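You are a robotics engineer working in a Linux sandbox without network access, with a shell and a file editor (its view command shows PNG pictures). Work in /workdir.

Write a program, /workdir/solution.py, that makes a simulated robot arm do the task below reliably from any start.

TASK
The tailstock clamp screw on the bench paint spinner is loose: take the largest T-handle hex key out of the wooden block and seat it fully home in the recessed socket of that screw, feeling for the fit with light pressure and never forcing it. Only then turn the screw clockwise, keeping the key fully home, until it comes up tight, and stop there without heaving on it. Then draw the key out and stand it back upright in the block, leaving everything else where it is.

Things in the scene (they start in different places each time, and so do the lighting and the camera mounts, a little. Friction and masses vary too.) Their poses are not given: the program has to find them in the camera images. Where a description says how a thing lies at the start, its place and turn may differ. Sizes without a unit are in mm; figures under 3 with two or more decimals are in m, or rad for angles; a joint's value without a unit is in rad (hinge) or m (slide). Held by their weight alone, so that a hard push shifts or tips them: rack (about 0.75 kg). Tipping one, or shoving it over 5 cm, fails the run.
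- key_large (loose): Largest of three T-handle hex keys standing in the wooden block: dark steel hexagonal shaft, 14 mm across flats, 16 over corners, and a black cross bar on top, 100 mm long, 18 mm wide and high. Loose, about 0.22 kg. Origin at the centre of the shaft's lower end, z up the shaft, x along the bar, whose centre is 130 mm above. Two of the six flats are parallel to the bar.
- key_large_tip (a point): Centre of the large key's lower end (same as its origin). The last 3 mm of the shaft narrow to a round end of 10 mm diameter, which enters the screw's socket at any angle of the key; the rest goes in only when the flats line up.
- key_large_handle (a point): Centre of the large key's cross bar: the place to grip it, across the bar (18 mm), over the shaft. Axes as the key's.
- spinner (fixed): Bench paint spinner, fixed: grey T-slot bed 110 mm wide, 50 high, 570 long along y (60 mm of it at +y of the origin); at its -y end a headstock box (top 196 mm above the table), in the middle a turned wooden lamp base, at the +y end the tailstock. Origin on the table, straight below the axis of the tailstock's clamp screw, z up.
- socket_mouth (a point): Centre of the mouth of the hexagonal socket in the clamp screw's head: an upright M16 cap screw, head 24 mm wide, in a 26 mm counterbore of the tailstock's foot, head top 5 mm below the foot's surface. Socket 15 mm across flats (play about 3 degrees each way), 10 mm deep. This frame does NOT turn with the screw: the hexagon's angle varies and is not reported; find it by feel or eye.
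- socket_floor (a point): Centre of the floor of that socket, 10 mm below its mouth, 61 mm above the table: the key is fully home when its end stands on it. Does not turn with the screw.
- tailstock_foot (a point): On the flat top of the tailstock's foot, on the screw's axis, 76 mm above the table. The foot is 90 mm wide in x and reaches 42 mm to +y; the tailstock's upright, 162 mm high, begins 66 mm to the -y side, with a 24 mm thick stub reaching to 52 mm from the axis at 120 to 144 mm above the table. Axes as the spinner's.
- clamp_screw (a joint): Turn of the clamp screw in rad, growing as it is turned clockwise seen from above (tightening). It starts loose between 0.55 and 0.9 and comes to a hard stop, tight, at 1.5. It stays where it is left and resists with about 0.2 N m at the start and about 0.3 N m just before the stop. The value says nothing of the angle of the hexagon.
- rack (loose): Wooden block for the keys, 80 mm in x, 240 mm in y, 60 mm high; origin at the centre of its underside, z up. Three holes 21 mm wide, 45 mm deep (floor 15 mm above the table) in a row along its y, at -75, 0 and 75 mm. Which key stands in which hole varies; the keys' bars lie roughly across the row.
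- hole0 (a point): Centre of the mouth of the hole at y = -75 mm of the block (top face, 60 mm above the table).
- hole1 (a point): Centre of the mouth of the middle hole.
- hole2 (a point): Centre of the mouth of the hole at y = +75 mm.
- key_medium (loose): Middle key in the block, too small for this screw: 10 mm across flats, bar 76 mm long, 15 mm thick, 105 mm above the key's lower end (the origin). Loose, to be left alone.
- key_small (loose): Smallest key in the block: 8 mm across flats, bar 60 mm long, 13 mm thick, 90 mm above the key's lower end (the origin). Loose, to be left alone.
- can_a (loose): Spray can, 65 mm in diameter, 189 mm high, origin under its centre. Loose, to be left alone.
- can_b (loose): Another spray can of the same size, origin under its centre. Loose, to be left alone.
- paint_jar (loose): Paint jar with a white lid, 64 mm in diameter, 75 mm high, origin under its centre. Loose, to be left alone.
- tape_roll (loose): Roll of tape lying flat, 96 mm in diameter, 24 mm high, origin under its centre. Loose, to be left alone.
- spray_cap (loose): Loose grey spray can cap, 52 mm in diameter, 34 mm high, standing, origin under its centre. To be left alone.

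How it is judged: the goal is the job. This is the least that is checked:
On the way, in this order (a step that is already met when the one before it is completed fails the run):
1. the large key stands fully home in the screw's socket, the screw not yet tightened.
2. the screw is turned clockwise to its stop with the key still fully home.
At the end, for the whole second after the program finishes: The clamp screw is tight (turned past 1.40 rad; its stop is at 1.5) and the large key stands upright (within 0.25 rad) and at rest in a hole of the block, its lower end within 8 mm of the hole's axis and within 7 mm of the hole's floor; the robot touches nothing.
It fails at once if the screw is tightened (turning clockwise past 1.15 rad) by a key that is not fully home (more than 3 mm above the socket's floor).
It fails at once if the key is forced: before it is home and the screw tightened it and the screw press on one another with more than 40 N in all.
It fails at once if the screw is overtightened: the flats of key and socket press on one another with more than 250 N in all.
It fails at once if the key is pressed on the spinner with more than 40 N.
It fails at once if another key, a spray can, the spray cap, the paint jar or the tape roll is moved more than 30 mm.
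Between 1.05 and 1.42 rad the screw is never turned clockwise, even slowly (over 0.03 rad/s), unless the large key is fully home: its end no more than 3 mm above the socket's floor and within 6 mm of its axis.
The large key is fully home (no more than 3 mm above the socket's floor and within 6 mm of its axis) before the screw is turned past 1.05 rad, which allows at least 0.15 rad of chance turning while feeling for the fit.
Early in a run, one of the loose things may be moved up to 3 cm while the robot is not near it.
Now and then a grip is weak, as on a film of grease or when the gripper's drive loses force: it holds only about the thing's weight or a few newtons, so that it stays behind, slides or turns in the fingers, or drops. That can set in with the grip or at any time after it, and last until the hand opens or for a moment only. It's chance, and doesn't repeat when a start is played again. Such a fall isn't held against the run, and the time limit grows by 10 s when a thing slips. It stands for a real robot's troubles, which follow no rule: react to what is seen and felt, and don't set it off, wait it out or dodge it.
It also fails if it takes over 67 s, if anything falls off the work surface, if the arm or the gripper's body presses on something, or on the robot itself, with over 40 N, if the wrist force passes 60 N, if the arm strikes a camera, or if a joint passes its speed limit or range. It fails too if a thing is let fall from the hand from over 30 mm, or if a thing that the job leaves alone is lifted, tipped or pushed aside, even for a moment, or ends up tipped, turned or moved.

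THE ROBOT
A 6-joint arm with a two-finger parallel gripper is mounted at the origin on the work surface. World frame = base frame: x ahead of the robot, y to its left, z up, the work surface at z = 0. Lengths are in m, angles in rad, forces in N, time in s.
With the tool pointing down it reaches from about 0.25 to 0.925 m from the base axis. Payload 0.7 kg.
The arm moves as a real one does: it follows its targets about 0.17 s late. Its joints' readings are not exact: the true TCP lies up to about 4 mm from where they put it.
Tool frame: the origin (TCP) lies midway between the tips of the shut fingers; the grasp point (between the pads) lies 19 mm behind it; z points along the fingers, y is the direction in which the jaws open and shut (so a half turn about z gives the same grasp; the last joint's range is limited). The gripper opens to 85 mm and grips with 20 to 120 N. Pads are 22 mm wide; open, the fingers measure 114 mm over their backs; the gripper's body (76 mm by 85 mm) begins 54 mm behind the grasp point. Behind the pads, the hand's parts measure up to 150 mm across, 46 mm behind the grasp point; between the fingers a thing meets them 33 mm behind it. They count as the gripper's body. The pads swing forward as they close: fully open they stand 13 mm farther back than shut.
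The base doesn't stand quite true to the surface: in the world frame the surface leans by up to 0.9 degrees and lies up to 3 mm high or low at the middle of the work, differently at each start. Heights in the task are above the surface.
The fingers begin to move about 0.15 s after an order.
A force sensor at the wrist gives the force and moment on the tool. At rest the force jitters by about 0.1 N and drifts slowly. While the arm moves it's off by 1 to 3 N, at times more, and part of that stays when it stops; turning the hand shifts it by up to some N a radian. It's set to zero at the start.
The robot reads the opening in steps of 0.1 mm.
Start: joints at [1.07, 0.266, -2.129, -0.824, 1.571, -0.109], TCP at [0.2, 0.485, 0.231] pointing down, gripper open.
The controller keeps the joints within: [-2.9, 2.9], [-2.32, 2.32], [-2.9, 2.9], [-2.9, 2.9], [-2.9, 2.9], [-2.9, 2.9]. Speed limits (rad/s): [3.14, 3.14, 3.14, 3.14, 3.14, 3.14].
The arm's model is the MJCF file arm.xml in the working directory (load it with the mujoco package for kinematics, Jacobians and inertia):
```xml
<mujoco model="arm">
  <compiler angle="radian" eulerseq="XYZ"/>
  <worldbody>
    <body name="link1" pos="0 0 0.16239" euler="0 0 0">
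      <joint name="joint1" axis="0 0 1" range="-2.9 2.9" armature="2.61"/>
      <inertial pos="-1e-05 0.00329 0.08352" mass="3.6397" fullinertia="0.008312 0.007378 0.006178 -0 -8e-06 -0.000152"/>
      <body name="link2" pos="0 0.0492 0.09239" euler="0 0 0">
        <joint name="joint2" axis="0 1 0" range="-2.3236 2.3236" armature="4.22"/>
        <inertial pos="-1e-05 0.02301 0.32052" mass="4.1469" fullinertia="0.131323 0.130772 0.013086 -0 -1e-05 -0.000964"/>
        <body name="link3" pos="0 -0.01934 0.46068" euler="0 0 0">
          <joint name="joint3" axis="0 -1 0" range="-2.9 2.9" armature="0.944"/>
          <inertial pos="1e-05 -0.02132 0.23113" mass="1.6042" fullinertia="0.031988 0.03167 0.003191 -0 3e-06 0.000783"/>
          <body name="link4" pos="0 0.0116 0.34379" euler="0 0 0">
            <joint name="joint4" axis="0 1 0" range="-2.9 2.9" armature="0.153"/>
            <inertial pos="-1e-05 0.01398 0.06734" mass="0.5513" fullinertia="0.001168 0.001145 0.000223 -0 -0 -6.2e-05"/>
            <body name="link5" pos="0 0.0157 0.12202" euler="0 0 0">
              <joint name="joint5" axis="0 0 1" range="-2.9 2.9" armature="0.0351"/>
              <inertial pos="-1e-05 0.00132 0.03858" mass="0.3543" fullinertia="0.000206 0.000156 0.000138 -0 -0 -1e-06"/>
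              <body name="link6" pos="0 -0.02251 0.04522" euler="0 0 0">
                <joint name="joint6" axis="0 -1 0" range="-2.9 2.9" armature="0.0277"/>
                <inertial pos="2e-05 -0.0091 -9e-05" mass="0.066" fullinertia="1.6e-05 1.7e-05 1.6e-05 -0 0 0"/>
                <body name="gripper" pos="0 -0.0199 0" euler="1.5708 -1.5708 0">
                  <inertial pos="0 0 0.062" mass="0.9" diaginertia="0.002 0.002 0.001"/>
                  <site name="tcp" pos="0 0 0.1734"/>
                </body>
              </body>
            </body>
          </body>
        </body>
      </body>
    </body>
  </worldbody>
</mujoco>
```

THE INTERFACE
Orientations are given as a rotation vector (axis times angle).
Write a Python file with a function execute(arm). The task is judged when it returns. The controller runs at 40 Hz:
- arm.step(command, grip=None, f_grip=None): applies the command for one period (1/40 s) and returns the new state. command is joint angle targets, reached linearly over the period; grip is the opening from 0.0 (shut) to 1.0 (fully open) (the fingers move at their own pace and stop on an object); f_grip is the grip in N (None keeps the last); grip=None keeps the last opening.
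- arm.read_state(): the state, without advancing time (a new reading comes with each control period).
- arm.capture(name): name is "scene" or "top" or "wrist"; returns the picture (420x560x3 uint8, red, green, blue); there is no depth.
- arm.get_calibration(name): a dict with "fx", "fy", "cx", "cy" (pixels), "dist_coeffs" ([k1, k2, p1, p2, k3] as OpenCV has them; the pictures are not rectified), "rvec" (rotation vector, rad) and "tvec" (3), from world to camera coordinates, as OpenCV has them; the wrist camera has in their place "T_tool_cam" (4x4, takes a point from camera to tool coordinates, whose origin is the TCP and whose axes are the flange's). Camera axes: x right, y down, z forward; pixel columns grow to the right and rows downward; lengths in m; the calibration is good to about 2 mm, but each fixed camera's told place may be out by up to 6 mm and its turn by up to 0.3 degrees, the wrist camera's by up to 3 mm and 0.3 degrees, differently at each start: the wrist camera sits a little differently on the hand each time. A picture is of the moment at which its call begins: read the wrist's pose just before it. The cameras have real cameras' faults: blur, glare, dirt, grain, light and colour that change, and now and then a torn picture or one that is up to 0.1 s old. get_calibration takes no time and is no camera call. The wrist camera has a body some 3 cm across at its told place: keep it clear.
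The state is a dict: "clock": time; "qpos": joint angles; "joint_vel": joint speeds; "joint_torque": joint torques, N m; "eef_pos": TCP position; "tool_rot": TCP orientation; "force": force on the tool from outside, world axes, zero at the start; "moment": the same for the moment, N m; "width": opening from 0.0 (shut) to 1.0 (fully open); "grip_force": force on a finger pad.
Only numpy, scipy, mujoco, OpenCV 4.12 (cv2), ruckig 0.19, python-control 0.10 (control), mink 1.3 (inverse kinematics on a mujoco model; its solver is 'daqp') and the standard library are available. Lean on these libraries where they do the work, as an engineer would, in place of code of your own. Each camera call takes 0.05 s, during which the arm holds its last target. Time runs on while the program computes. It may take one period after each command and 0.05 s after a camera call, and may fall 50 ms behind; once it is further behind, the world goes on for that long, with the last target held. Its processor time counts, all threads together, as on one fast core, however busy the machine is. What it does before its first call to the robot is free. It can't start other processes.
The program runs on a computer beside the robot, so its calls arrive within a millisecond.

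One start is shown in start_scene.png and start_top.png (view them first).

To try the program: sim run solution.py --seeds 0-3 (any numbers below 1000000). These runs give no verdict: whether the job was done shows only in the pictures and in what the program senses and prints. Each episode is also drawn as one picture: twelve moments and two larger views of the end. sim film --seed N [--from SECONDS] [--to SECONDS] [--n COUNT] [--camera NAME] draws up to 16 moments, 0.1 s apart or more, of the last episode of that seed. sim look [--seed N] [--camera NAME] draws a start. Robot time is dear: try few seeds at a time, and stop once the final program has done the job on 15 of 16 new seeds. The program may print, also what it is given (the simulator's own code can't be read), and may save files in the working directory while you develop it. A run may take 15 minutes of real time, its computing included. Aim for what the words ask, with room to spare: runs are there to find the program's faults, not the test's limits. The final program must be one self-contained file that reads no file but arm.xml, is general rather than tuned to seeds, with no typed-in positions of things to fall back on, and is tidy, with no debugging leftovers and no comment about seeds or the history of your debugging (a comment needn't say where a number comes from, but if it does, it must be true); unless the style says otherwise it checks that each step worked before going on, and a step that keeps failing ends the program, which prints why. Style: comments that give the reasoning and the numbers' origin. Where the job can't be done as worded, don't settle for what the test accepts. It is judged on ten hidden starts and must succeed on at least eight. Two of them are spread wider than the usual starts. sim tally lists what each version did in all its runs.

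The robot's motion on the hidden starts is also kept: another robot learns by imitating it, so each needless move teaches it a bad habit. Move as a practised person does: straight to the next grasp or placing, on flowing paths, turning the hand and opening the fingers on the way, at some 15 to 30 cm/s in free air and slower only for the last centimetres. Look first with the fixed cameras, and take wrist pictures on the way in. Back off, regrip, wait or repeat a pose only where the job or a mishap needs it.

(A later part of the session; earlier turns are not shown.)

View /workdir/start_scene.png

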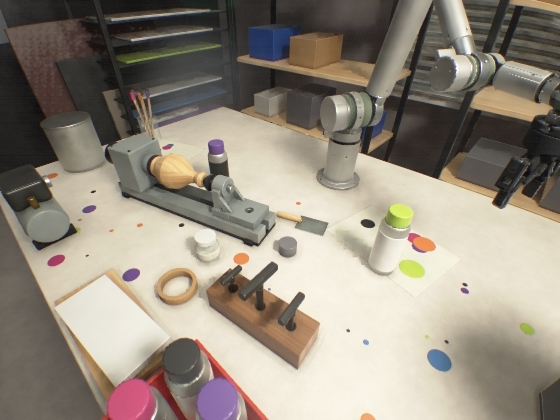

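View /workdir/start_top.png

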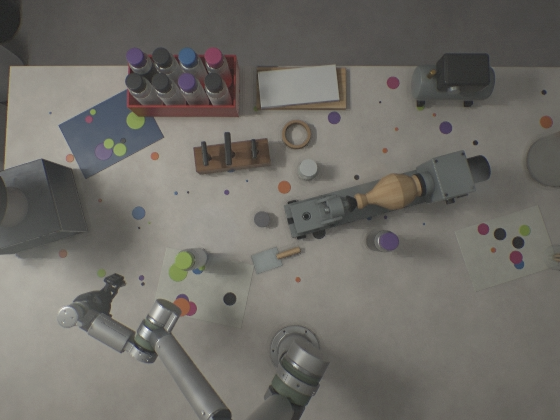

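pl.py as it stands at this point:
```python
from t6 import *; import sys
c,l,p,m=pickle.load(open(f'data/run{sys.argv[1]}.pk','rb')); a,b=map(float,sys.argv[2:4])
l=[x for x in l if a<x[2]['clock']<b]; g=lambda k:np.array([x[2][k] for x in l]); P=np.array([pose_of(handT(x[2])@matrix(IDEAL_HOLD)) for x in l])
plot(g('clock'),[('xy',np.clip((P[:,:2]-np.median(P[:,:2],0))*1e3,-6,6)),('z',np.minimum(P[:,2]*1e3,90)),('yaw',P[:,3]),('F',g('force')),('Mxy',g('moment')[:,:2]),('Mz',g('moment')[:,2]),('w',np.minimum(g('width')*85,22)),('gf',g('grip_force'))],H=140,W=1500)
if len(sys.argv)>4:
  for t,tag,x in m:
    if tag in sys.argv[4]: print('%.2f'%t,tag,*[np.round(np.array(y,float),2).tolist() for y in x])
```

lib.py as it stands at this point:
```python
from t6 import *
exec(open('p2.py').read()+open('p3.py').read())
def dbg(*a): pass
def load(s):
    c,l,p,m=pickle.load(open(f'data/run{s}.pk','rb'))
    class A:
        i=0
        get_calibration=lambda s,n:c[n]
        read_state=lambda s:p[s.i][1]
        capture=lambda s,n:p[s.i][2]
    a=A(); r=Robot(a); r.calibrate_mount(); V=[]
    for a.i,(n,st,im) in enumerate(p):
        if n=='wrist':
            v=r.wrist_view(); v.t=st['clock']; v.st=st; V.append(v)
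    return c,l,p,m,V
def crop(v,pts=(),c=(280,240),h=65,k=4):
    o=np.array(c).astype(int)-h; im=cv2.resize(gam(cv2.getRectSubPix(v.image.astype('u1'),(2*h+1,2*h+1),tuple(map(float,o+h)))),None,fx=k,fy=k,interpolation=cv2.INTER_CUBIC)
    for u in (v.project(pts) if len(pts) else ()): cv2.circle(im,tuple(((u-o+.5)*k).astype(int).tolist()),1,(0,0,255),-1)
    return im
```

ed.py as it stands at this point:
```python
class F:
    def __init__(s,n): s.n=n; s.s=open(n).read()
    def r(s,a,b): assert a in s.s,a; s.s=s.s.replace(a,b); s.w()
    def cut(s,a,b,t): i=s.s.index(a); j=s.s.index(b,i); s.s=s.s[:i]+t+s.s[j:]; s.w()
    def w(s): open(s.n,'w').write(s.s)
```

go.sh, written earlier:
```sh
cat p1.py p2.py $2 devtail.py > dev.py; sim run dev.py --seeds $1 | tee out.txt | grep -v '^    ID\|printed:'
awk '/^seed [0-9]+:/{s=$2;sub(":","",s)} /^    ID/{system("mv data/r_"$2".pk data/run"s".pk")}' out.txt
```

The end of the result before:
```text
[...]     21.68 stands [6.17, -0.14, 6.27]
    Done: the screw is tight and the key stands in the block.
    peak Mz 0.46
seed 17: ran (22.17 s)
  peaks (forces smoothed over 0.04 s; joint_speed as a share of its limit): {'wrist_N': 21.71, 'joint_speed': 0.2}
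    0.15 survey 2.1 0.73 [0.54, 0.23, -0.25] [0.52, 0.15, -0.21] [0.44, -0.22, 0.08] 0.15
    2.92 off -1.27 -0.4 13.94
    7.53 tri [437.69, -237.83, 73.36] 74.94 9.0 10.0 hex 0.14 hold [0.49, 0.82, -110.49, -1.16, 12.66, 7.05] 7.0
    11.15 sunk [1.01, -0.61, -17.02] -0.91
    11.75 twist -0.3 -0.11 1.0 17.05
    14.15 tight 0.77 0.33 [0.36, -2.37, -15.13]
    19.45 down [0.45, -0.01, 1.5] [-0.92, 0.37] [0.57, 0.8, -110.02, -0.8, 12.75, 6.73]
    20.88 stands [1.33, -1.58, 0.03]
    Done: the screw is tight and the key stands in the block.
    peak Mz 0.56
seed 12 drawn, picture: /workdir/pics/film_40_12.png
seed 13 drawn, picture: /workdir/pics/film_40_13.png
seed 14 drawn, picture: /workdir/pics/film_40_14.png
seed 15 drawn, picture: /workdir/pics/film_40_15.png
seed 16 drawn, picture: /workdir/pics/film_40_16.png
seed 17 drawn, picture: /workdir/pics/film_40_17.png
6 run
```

```bash
cd /workdir; python pl.py 13 5 18 hold,open | awk '$1<8'; cp m.png n.png; python pl.py 16 9 16; python -c "
from lib import *
cv2.imwrite('n.png',cv2.resize(np.hstack([cv2.imread('n.png'),cv2.imread('m.png')]),None,fx=.62,fy=.8,interpolation=3))
c,l,p,m,V=load(13); I=[crop(v,(),(280,220),46,3)[:279,:279] for v in V if 6.3<v.t<31][-6:]
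I=[cv2.resize(i,(560,560)) for i in I]
c,l,p,m,V=load(15); W=[fixedv(x[2],c[x[0]]) for x in p[1:3]]
cv2.imwrite('m.png',np.vstack([np.hstack([gam(W[0].image),cv2.merge([W[0].wood*255]*3),cv2.merge([W[1].wood*255]*3)]),np.hstack(I[:3]),np.hstack(I[3:])]))"
```

View /workdir/m.png

View /workdir/n.png

```text
5.88 open [579.51, -162.45, 74.45] 0.87 [-53.82, 264.29, 72.78]
6.03 hold [0.34, 0.05, -112.25, 1.25, -4.36, -0.55] 0.91 0.37
6.03 open [579.62, -163.76, 74.45] 0.92 [-47.09, 232.28, 74.04]
6.17 hold [-1.0, -0.44, -112.65, 1.35, 23.14, -4.07] 0.9 0.44
6.17 open [579.54, -164.5, 74.45] 0.89 [-39.58, 193.4, 77.39]
6.33 hold [-1.42, 0.23, -113.5, -0.34, 22.29, 2.4] 0.92 0.98
6.33 open [577.75, -162.59, 74.45] 0.69 [-29.48, 151.12, 77.94]
6.47 hold [-1.21, 0.27, -112.86, -0.22, 20.98, 2.54] 1.0 1.14
6.47 open [578.76, -164.17, 74.45] 0.88 [-22.63, 112.81, 77.75]
6.62 hold [-1.39, 0.37, -112.46, -0.69, 22.1, 3.27] 1.0 1.29
6.62 open [578.0, -163.71, 74.45] 0.88 [-15.6, 78.42, 75.92]
6.78 open [577.99, -161.6, 74.45] 1.0 [-11.54, 53.45, 67.02]
6.92 open [577.9, -161.57, 74.45] 1.0 [-6.01, 40.79, 54.07]
7.08 open [578.01, -161.68, 74.45] 1.0 [-6.21, 38.21, 38.61]
7.22 open [578.09, -161.71, 74.45] 1.0 [-6.55, 36.49, 27.4]
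[ WARN:0@1.040] global loadsave.cpp:1063 imwrite_ Unsupported depth image for selected encoder is fallbacked to CV_8U.
```

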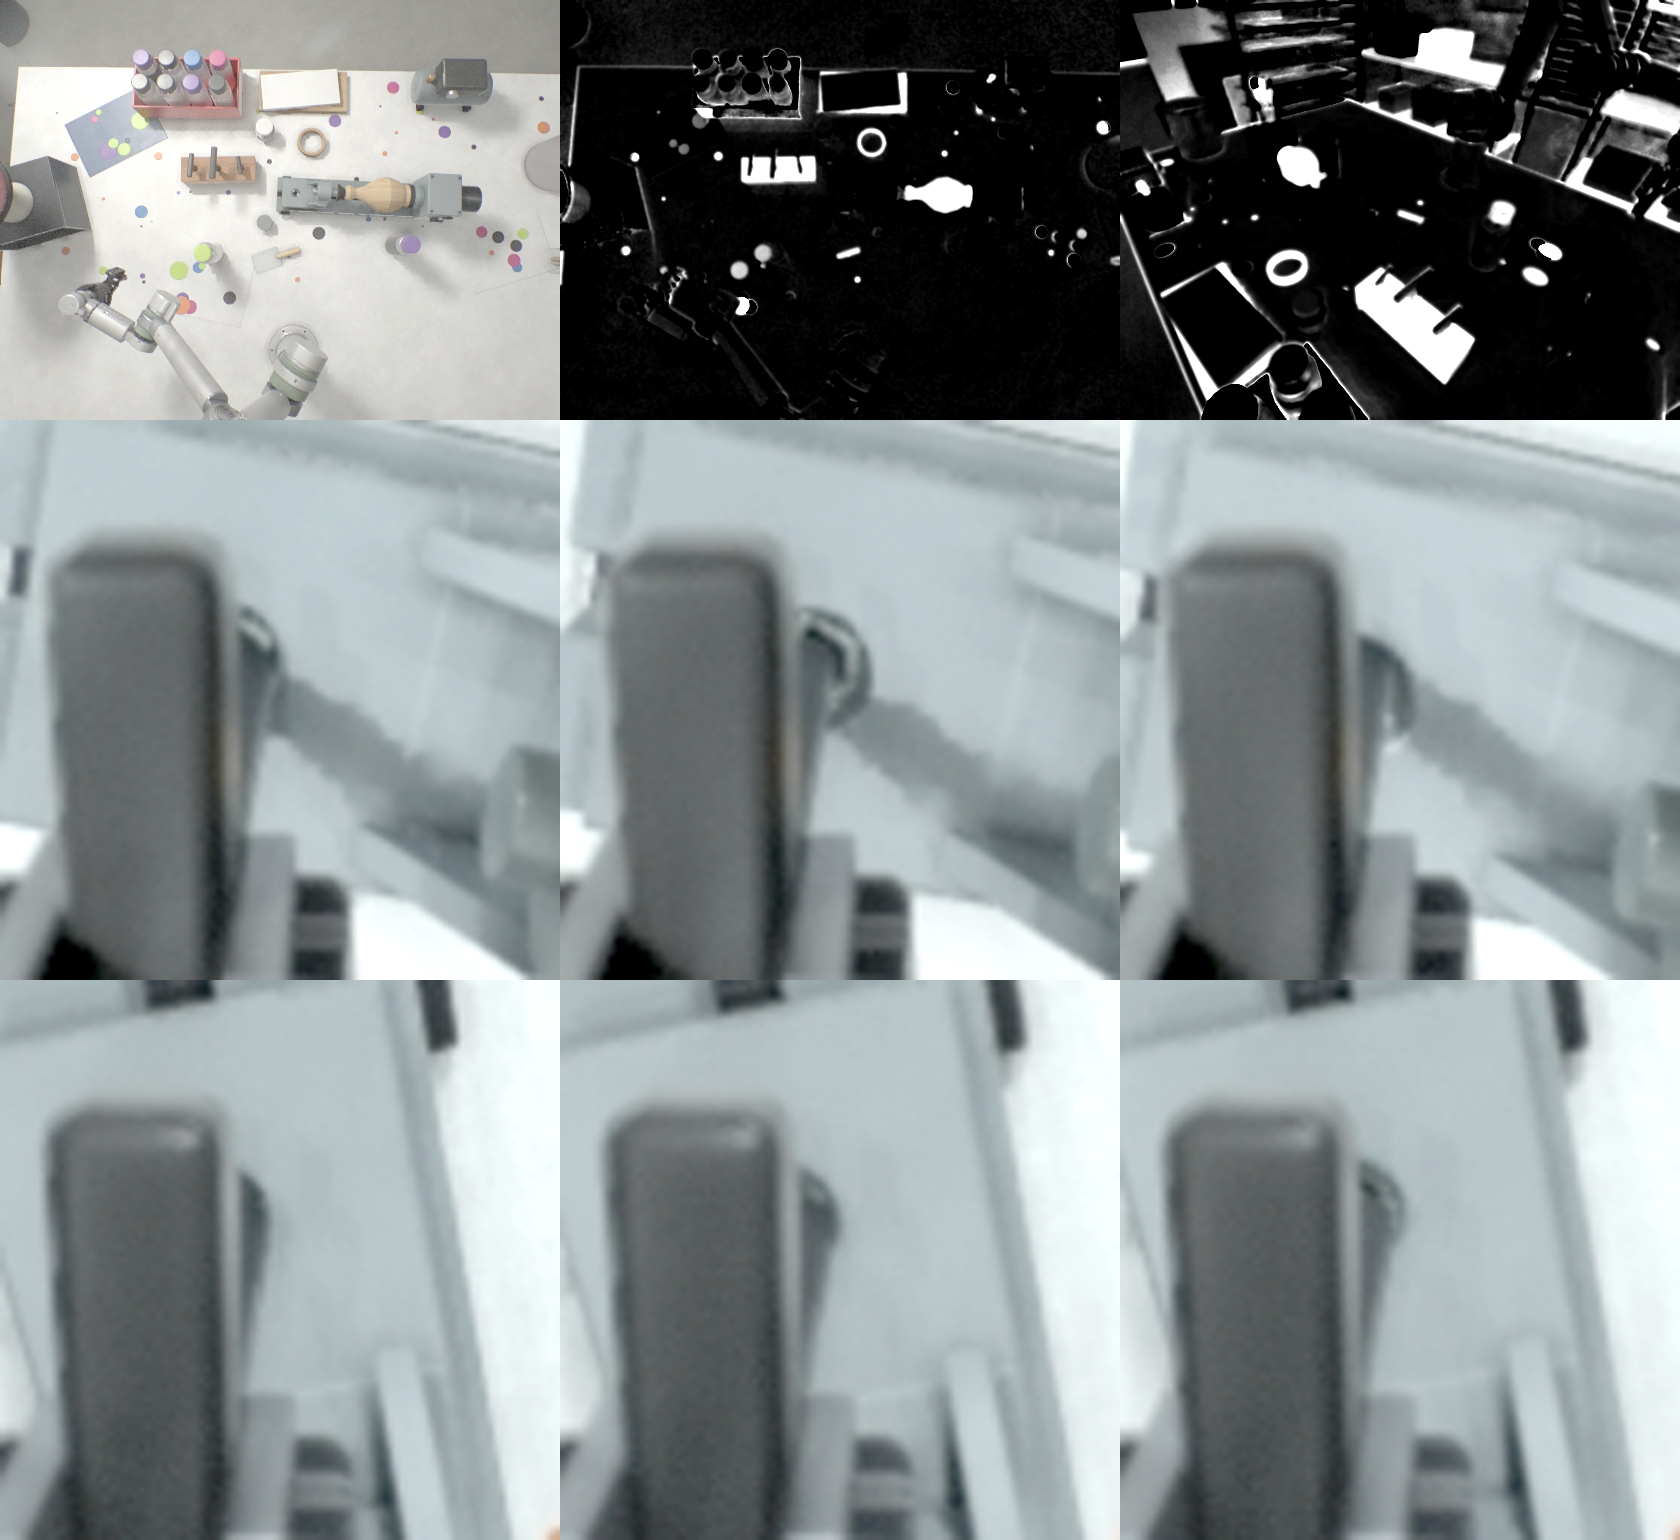

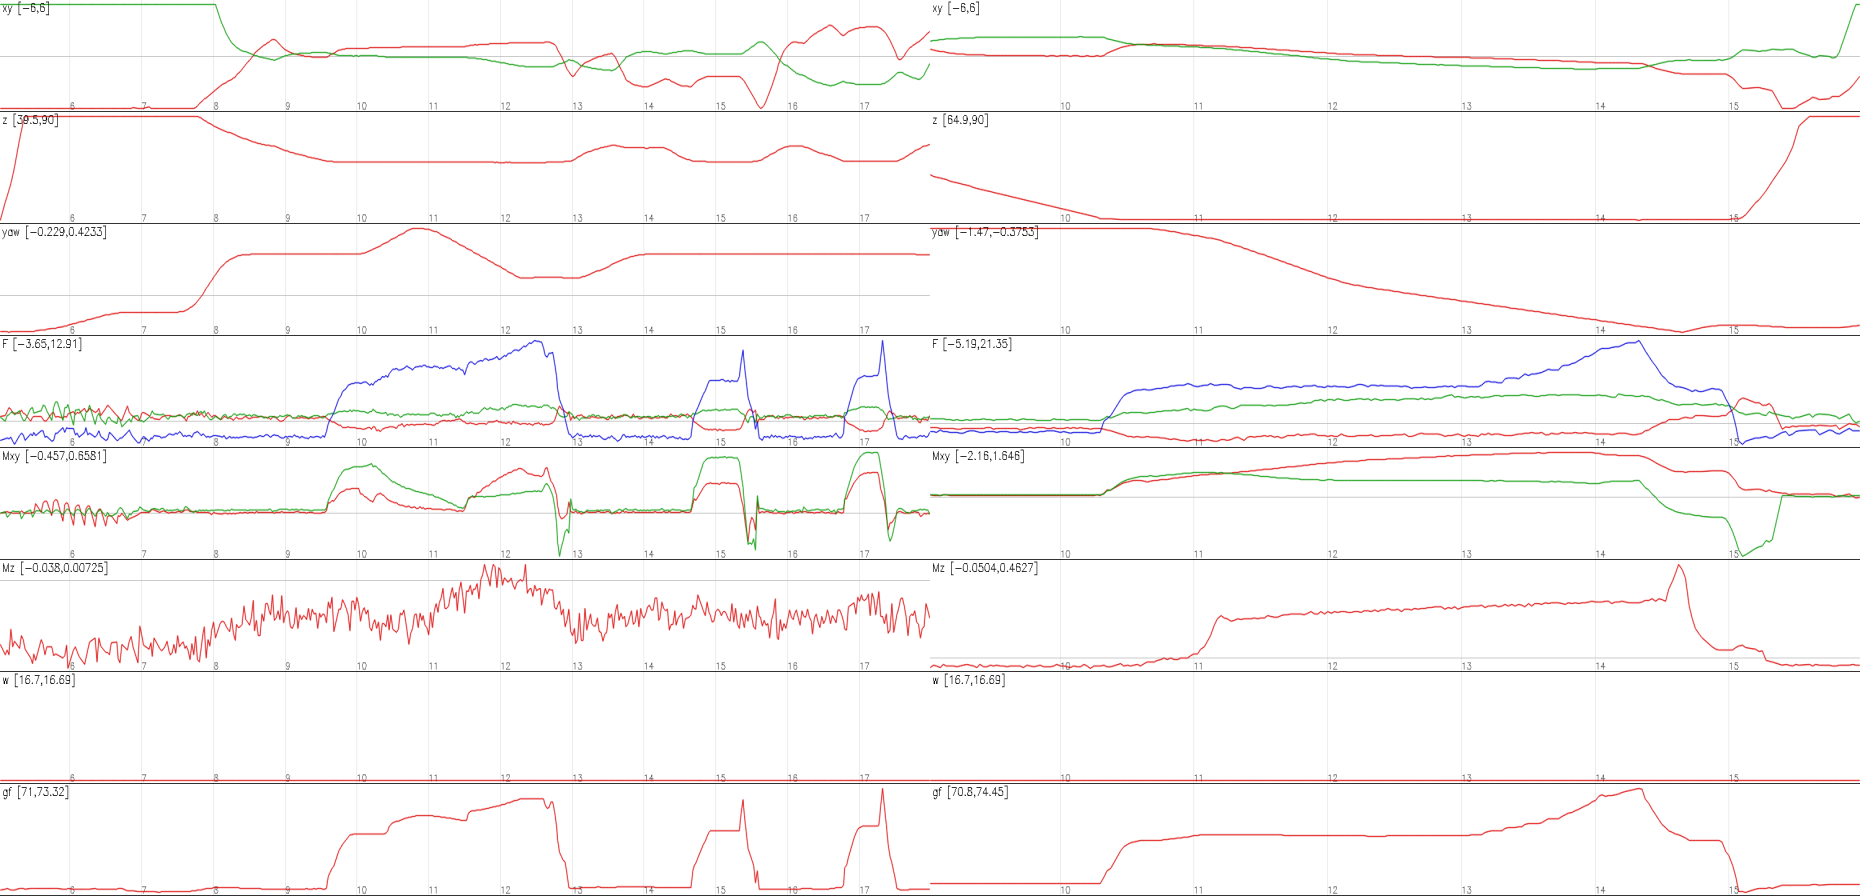

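```bash
cd /workdir; cat > t15.py <<'E'
from lib import *
np.set_printoptions(precision=1)
c,l,p,m,V=load(15); W=[fixedv(x[2],c[x[0]]) for x in p[1:3]]; sp,_=find_spinner(W[0]); print(sp*1e3, find_spinner(W[1]))
print(match_rack(W,np.array([[.6,.25]]),[0]))
I=[]
for s in (12,13,14,16,17):
    c,l,p,m,V=load(s)
    for tr in [x for x in m if x[1]=='tri']:
      g=tr[2][0]/1e3; h=tr[2][7]/1e3; ts=[x[0] for x in m if x[1]=='sunk' and x[0]>tr[0]][0]; print('seed',s)
      for v in V:
        if tr[0]-.2<v.t<(ts if s!=13 else ts+16):
            K=v.hand@matrix(h); o,q=find_opening(v,g,.013,.005,[apply(K,x) for x in (BAR,SHAFT)]); print('  %.1f'%v.t,'tip',(K[:3,3]-g)*1e3,'bore',(o-g)[:2]*1e3,round(q,2))
            if v.t<ts and len(I)<16: I.append(crop(v,np.r_[ring(.013,0,16)+g,apply(K,outline(v,K,[BAR,SHAFT],[])[0])],(280,220),20,10))
      L=[x[2] for x in l if ts-2.2<x[2]['clock']<ts]
      for x in L[::8]: print('     ',(apply(handT(x),h[:3])-g)*1e3,np.array([-1,1])*(x['moment']-L[0]['moment'])[1::-1]/.284,'%.1f'%(x['force'][2]-L[0]['force'][2]))
mont(I,4)
E
python t15.py
```

View /workdir/m.png

```text
[ 503.     6.8 2932.2] (array([ 0.5,  0. , -0.1]), np.float32(2.1441927))
(array([0.6, 0.3, 0. ]), np.float64(0.768458346525828))
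seed 12
  7.3 tip [-7.2 38.  22.6] bore [ 0.2 -0.2] 1.0
  7.9 tip [-4.5 17.2 13.7] bore [ 0.2 -0.1] 0.89
  10.3 tip [  0.6  -0.3 -12.9] bore [ 0.7 -0.2] 0.89
      [-0.2  0.4  4.9] [-0.  0.] 0.0
      [ 1.7 -0.6  2.5] [0. 0.] -0.0
      [ 2.  -0.7  0.7] [0.  0.1] -0.0
      [ 0.6 -0.3 -1.9] [0.  0.1] 0.1
      [ 0.2 -0.1 -3.8] [0.  0.1] 0.2
      [ 0.1 -0.1 -5.5] [0.  0.1] 0.2
      [ 0.  -0.1 -7. ] [0.  0.1] 0.2
      [-0.  -0.1 -8.6] [0.  0.1] 0.2
      [ -0.   -0.1 -10.1] [0.  0.1] 0.3
      [ -0.   -0.1 -11.6] [0. 0.] 0.3
      [  0.2  -0.1 -12.9] [-0.6  0.6] 2.6
seed 13
  7.2 tip [-6.  36.3 29. ] bore [ 0.2 -0.2] 1.0
  8.0 tip [-3.7  6.2 10. ] bore [ 0.  -0.5] 0.88
  9.7 tip [ 0.6 -0.2 -7. ] bore [0.5 0. ] 0.71
  14.8 tip [-2.6  0.  -6.7] bore [ 0.2 -0.2] 1.0
  16.9 tip [ 3.1 -3.5 -6.7] bore [-1.9 -3.1] 0.79
  18.9 tip [ 2.5  2.8 -6.7] bore [ 0.2 -0.1] 1.0
  20.9 tip [-1.  -3.4 -6.7] bore [-5.7 -3.6] 0.77
  22.9 tip [-1.   2.8 -6.7] bore [0.2 0.1] 1.0
  25.0 tip [ 4.9  0.6 -6.7] bore [-0.3 -0.4] 1.0
      [-5.7 17.8 15.7] [-0.  0.] 0.0
      [-4.2  8.8 11.5] [ 0.  -0.1] -0.7
      [-2.7  1.9  7.4] [-0.  -0.1] -0.8
      [-1.3  0.3  4.6] [-0. -0.] -0.7
      [ 0.8 -0.4  2.1] [-0.  0.] -0.7
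      [ 2.  -0.8  0.8] [-0. -0.] -0.7
      [ 1.  -0.4 -1.5] [-0. -0.] -0.5
      [ 0.4 -0.1 -3.6] [-0. -0.] -0.9
      [ 0.1 -0.  -5.3] [-0. -0.] -0.7
      [ 0.2 -0.  -6.8] [-0.4  0.3] 1.5
      [ 1.1 -0.4 -7.2] [-1.6  0.9] 7.1
seed 13
  41.2 tip [-5.4 30.2 23. ] bore [ 0.1 -0.2] 1.0
  42.0 tip [-1.8  6.6 11.6] bore [ 0.3 -0.2] 1.0
  43.6 tip [ 0.6 -0.2 -6.6] bore [ 0.3 -0. ] 1.0
  43.9 tip [ 0.5 -0.1 -7.7] bore [0.4 0.1] 0.94
  44.0 tip [-0.5  0.2 -8.9] bore [ 0.5 -0.1] 1.0
  45.2 tip [  0.3  -0.  -16.1] bore [ 0.3 -0.5] 1.0
      [ 0.2 -0.  -3.9] [-0.  0.] 0.0
      [ 0.1  0.  -5.6] [-0. -0.] -0.1
      [ 0.6 -0.2 -6.6] [-1.   0.6] 4.3
      [ 0.9 -0.3 -7.2] [-1.5  1.2] 7.8
      [-0.7  0.3 -9.4] [0. 0.] 0.3
      [ -0.4   0.2 -10.1] [-0.4  0.2] 0.3
      [ -0.4   0.2 -11.5] [-0.6  0.4] 0.4
      [ -0.2   0.2 -13. ] [-0.9  0.6] 0.5
      [ -0.2   0.1 -14.4] [-1.1  0.7] 0.5
      [ -0.1   0.1 -15.9] [-1.3  0.9] 0.6
seed 14
  7.1 tip [-18.6  37.8  27.3] bore [ 0.1 -0.2] 1.0
  7.8 tip [-7.9 11.4 11.5] bore [-0.  -0.6] 0.97
  10.2 tip [  0.5  -0.4 -12.8] bore [-0.2 -1.3] 0.94
      [-1.2  0.7  5.2] [-0.  0.] 0.0
      [ 0.4 -0.2  2.4] [-0.  0.] 0.1
      [ 1.6 -0.7  0.8] [-0.   0.1] 0.0
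      [ 1.6 -0.7 -0.8] [-0.1  0. ] -0.1
      [ 0.7 -0.2 -3.2] [-0.1 -0.1] 0.1
      [ 0.3 -0.  -5. ] [-0.1 -0.4] 0.0
      [ 0.2 -0.  -6.7] [-0.1 -0.6] 0.0
      [ 0.1  0.  -8.3] [-0.1 -0.7] 0.1
      [ 0.  -0.1 -9.8] [-0.1 -0.3] 0.2
      [ -0.1  -0.2 -11.4] [ 0.  -0.1] -0.1
      [  0.1  -0.3 -12.8] [-0.6  0.2] 2.6
seed 16
  7.2 tip [-1.1 33.4 27.5] bore [ 0.1 -0.2] 1.0
  8.0 tip [-5.1  8.8 10.1] bore [ 0.  -0.5] 0.93
  10.4 tip [  0.5  -0.3 -12.8] bore [-0.4 -0.8] 1.0
      [-2.1  2.1  4.4] [-0.  0.] 0.0
      [0.2 0.1 2. ] [-0.  0.] 0.0
      [ 1.7 -1.   0.7] [-0.  0.] -0.1
      [ 1.2 -0.7 -1.3] [-0.1  0.1] -0.0
      [ 0.4 -0.3 -3.4] [-0.   0.1] 0.3
      [ 0.2 -0.1 -5.1] [-0.  0.] 0.3
      [ 0.1 -0.  -6.7] [-0.  0.] 0.2
      [ 0.   0.  -8.3] [-0.   0.1] 0.0
      [ 0.   0.  -9.9] [-0.  0.] 0.3
      [  0.    0.  -11.5] [-0.  0.] 0.0
      [  0.3  -0.2 -12.8] [-0.5  0.7] 3.4
seed 17
  7.4 tip [ 6.5 46.7 29.5] bore [ 0.2 -0.2] 0.95
  8.0 tip [-0.6 17.5 13.3] bore [ 0.1 -0.4] 0.92
  11.0 tip [  0.4  -0.3 -16.9] bore [ 0.8 -1.2] 1.0
      [ 1.9 -1.3 -0.7] [-0.  0.] 0.0
      [ 0.7 -0.5 -3.1] [-0.1 -0. ] -0.2
      [ 0.3 -0.2 -5. ] [-0.1 -0. ] -0.0
      [ 0.1 -0.1 -6.6] [-0.1  0. ] 0.1
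      [-0.   0.  -8.2] [-0.2  0.1] -0.2
      [-0.   0.  -9.7] [-0.2  0.1] 0.0
      [ -0.    0.  -11.2] [-0.3  0.1] -0.0
      [ -0.    0.  -12.7] [-0.4  0.2] 0.3
      [ -0.    0.  -14.2] [-0.4  0.2] 0.1
      [ -0.    0.  -15.6] [-0.5  0.2] 0.1
      [  0.2  -0.1 -16.9] [-1.   0.9] 3.3
```

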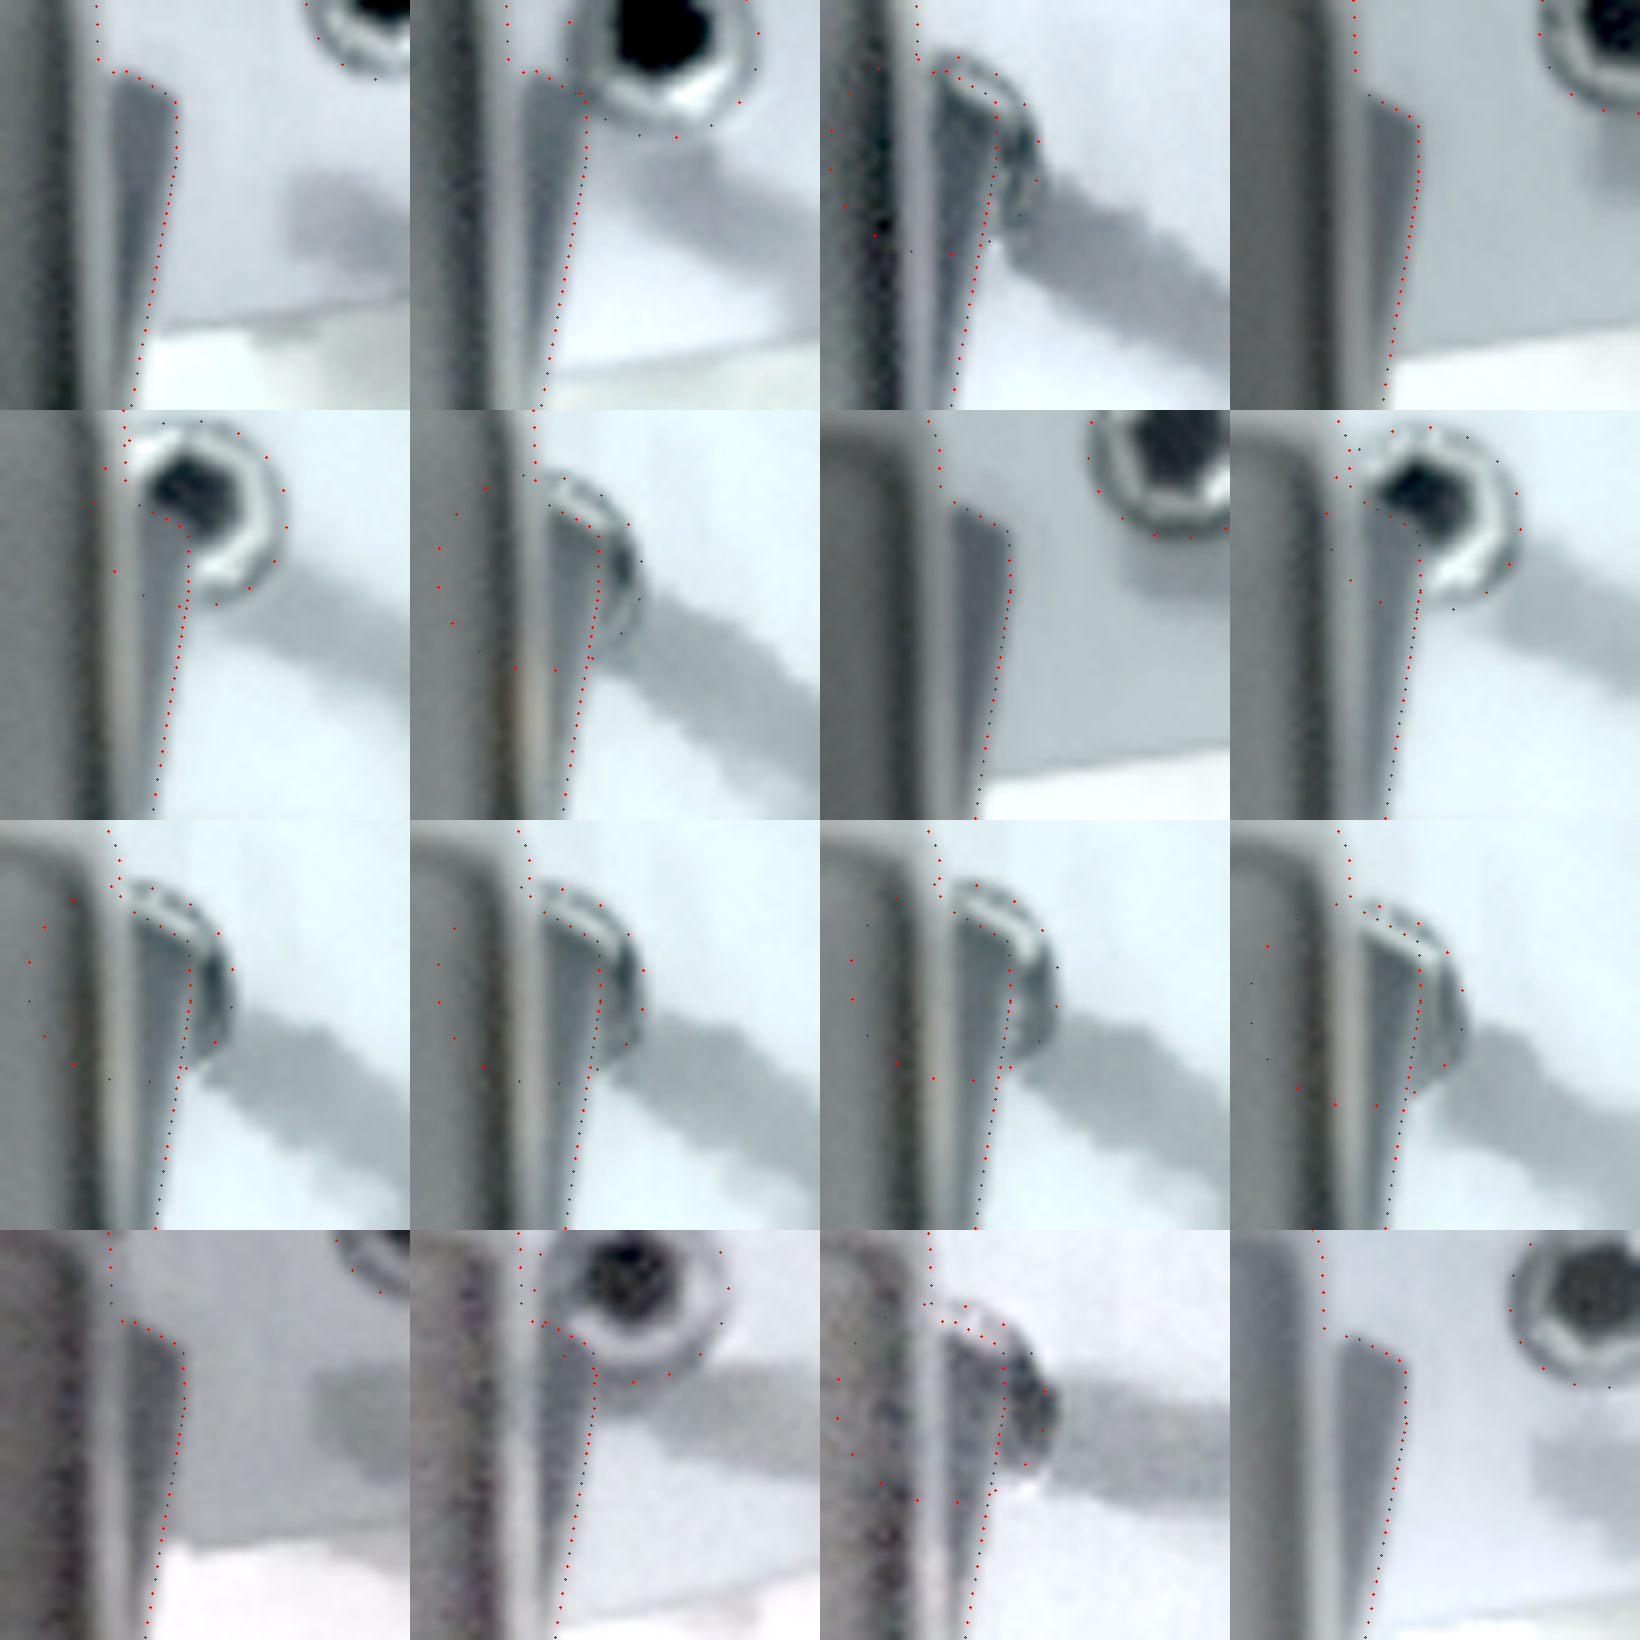

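```bash
cd /workdir; python - <<'E'
from ed import F
f=F('p3.py')
f.r('''            if quality > 0.8 and clarity > 0.12:
''','''            if quality > 0.8 and clarity > 0.12:
                # The socket's play takes up 0.03 rad of tilt. Leaving that much uncorrected
                # keeps the hand plumb, so that turning the screw needs only the last joint.
                hold[3:] -= np.clip(hold[3:], -0.03, 0.03)
''')
f=F('p1.py')
f.r('''        return (mean(wood, lamp) - mean(wood, metal) - 2 * grey.std(1)
''','''        return (mean(wood, lamp) - mean(wood, metal) - 2 * grey.std(1)
                - np.clip(mean(light, body) - level - 0.1, 0, 0.5)
''')
f.r('''    table = grid([-0.08''','''    # Where the bed runs on it is no lighter than the foot. That tells the lamp base from the block.
    body = np.r_[grid([-0.04, 0.04], [-0.08, -0.11, -0.14, -0.17], [0.05]), grid([0], [-0.42, -0.47], [0.196])]
    table = grid([-0.08''')
E
cat > t16.py <<'E'
from lib import *; import glob
for s in sorted(int(f[8:-3]) for f in glob.glob('data/run*.pk')):
    try: c,l,p,m=pickle.load(open(f'data/run{s}.pk','rb')); W=[fixedv([x for x in p if x[0]==n][0][2],c[n]) for n in('top','scene')]
    except Exception: continue
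    sp,a=find_spinner(W[0]); s2,a2=find_spinner(W[1]); r,b=find_rack(W,sp); print(s,sp,np.r_[a,a2,b,fit_rack(W[0],r)[1]],(s2-sp)*1e3)
E
python t16.py
cat > inj_cap.py <<'E'

def _seat(s):
    yaw=s.aim[3]
    def probe(tag):
        pre=None
        for i in range(200):
            w=s.feel()
            if pre is None and w[2]>1: pre=s.key_now()[:3]-s.bore; n=i
            if s.depth()>.0115 or (pre is not None and i>n+20): break
        dbg('probe',tag,'touch',[] if pre is None else pre*1e3,'end',(s.key_now()[:3]-s.bore)*1e3,np.r_[-w[4]/.284,w[3]/.284,w[2]])
    probe([0,0])
    for o in ((-1,.5),(-2,.5),(-3,.5),(-4,.5),(1,.5),(2,.5),(-1,2),(-1,3),(-1,-1),(-1,-2)):
        k=s.key_now(); k[4:]=0; k[2]=s.bore[2]+.003; s.move_key(k,speed=.04); s.finish(); k=upright(s.bore+np.r_[o,0]/1e3,yaw); s.move_key(k,.003); s.finish(); s.enter(k-upright(.002*UP)); probe(o)
    raise Failure('probe done')
Job.seat=_seat
E
sh go.sh 13 inj_cap.py
```

```text
0 [ 0.52 -0.09 -0.04] [2.08 1.98 0.56 0.97] [-12.4  -6.3  31.5]
3 [ 0.49 -0.2   0.13] [2.09 2.02 0.75 0.92] [ 5.6  13.9  17.72]
4 [ 0.51 -0.17 -0.03] [2.12 2.06 0.72 0.95] [ 0.1 -6.  72. ]
5 [ 0.64 -0.08  0.02] [2.05 2.14 0.69 0.96] [-2.4  1.2 -1.5]
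6 [ 0.45 -0.07  0.09] [2.14 1.97 0.72 0.68] [  6.   -1.8 -21. ]
7 [ 0.6  -0.1   0.01] [2.14 2.08 0.72 0.94] [-11.5   3.7 -22.5]
8 [ 0.52 -0.16  0.25] [2.17 1.86 0.74 0.96] [16.5 75.7 22.5]
9 [ 0.47 -0.1   0.25] [1.89 1.97 0.75 0.95] [ 2.3  0.7 25.5]
11 [ 0.43 -0.17 -0.08] [1.79 1.94 0.71 0.94] [26.8  82.4  83.72]
12 [ 0.59 -0.16  0.  ] [1.91 1.85 0.76 0.93] [  2.8 -12.7  30. ]
13 [ 0.58 -0.16  0.03] [2.08 2.02 0.58 0.92] [-2.8 -2.4  3. ]
14 [ 0.6  -0.21  0.26] [2.13 2.   0.76 0.96] [ 3.8 -3.5 40.5]
15 [ 0.5   0.01 -0.05] [2.12 2.14 0.77 0.91] [  9.   -1.4 -22.5]
16 [ 0.42 -0.21  0.04] [2.01 1.66 0.65 0.94] [ 90.4  724.3  264.94]
17 [ 0.44 -0.22  0.08] [2.1  1.87 0.73 0.93] [ 23.4  76.1 -19.5]
seed 13: ran (35.95 s, 0.05 s of it while the program computed)
  peaks (forces smoothed over 0.04 s; joint_speed as a share of its limit): {'wrist_N': 9.96, 'joint_speed': 0.22}
    0.15 survey 2.08 0.58 [0.54, 0.21, -0.25] [0.52, 0.13, -0.23] [0.58, -0.16, 0.08] 0.15
    2.98 off -0.57 0.78 13.31
    7.42 tri [577.57, -161.6, 72.6] 74.31 11.0 11.0 hex 0.18 hold [-1.17, 0.26, -112.42, 0.0, 0.0, 0.0] 5.0
    10.07 probe [0.0, 0.0] touch [0.1, 0.02, -6.09] end [1.22, -0.41, -6.67] [-1.61, 0.89, 8.63]
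    12.65 probe [-1.0, 0.5] touch [] end [-1.02, 0.45, -11.54] [-0.03, 0.0, 0.18]
    15.15 probe [-2.0, 0.5] touch [-1.84, 0.25, -6.16] end [-1.92, 0.32, -10.19] [0.92, 0.56, 0.39]
    17.60 probe [-3.0, 0.5] touch [-2.79, 0.56, -6.0] end [-1.84, 0.22, -6.7] [-1.74, 1.04, 8.33]
    20.02 probe [-4.0, 0.5] touch [-3.89, 0.3, -5.96] end [-2.8, -0.1, -6.35] [-2.1, 1.25, 8.97]
    22.50 probe [1.0, 0.5] touch [1.31, 0.44, -6.04] end [2.3, 0.09, -6.49] [-2.01, 1.18, 8.84]
    24.82 probe [2.0, 0.5] touch [2.34, 0.58, -6.03] end [3.48, 0.16, -6.31] [-2.19, 1.25, 9.23]
    27.32 probe [-1.0, 2.0] touch [-0.74, 2.2, -6.02] end [0.22, 1.75, -6.93] [0.01, -0.48, 7.97]
    29.73 probe [-1.0, 3.0] touch [-0.81, 3.01, -5.97] end [0.27, 2.61, -6.43] [-1.96, 1.11, 8.66]
    32.23 probe [-1.0, -1.0] touch [-0.69, -1.08, -6.1] end [0.14, -1.38, -6.8] [-1.7, 1.1, 8.49]
    34.60 probe [-1.0, -2.0] touch [-0.75, -2.06, -6.06] end [0.29, -2.44, -6.5] [-2.1, 1.39, 8.77]
    Stopped: probe done
    peak Mz 0.01
seed 13 drawn, picture: /workdir/pics/film_41_13.png
1 run
```

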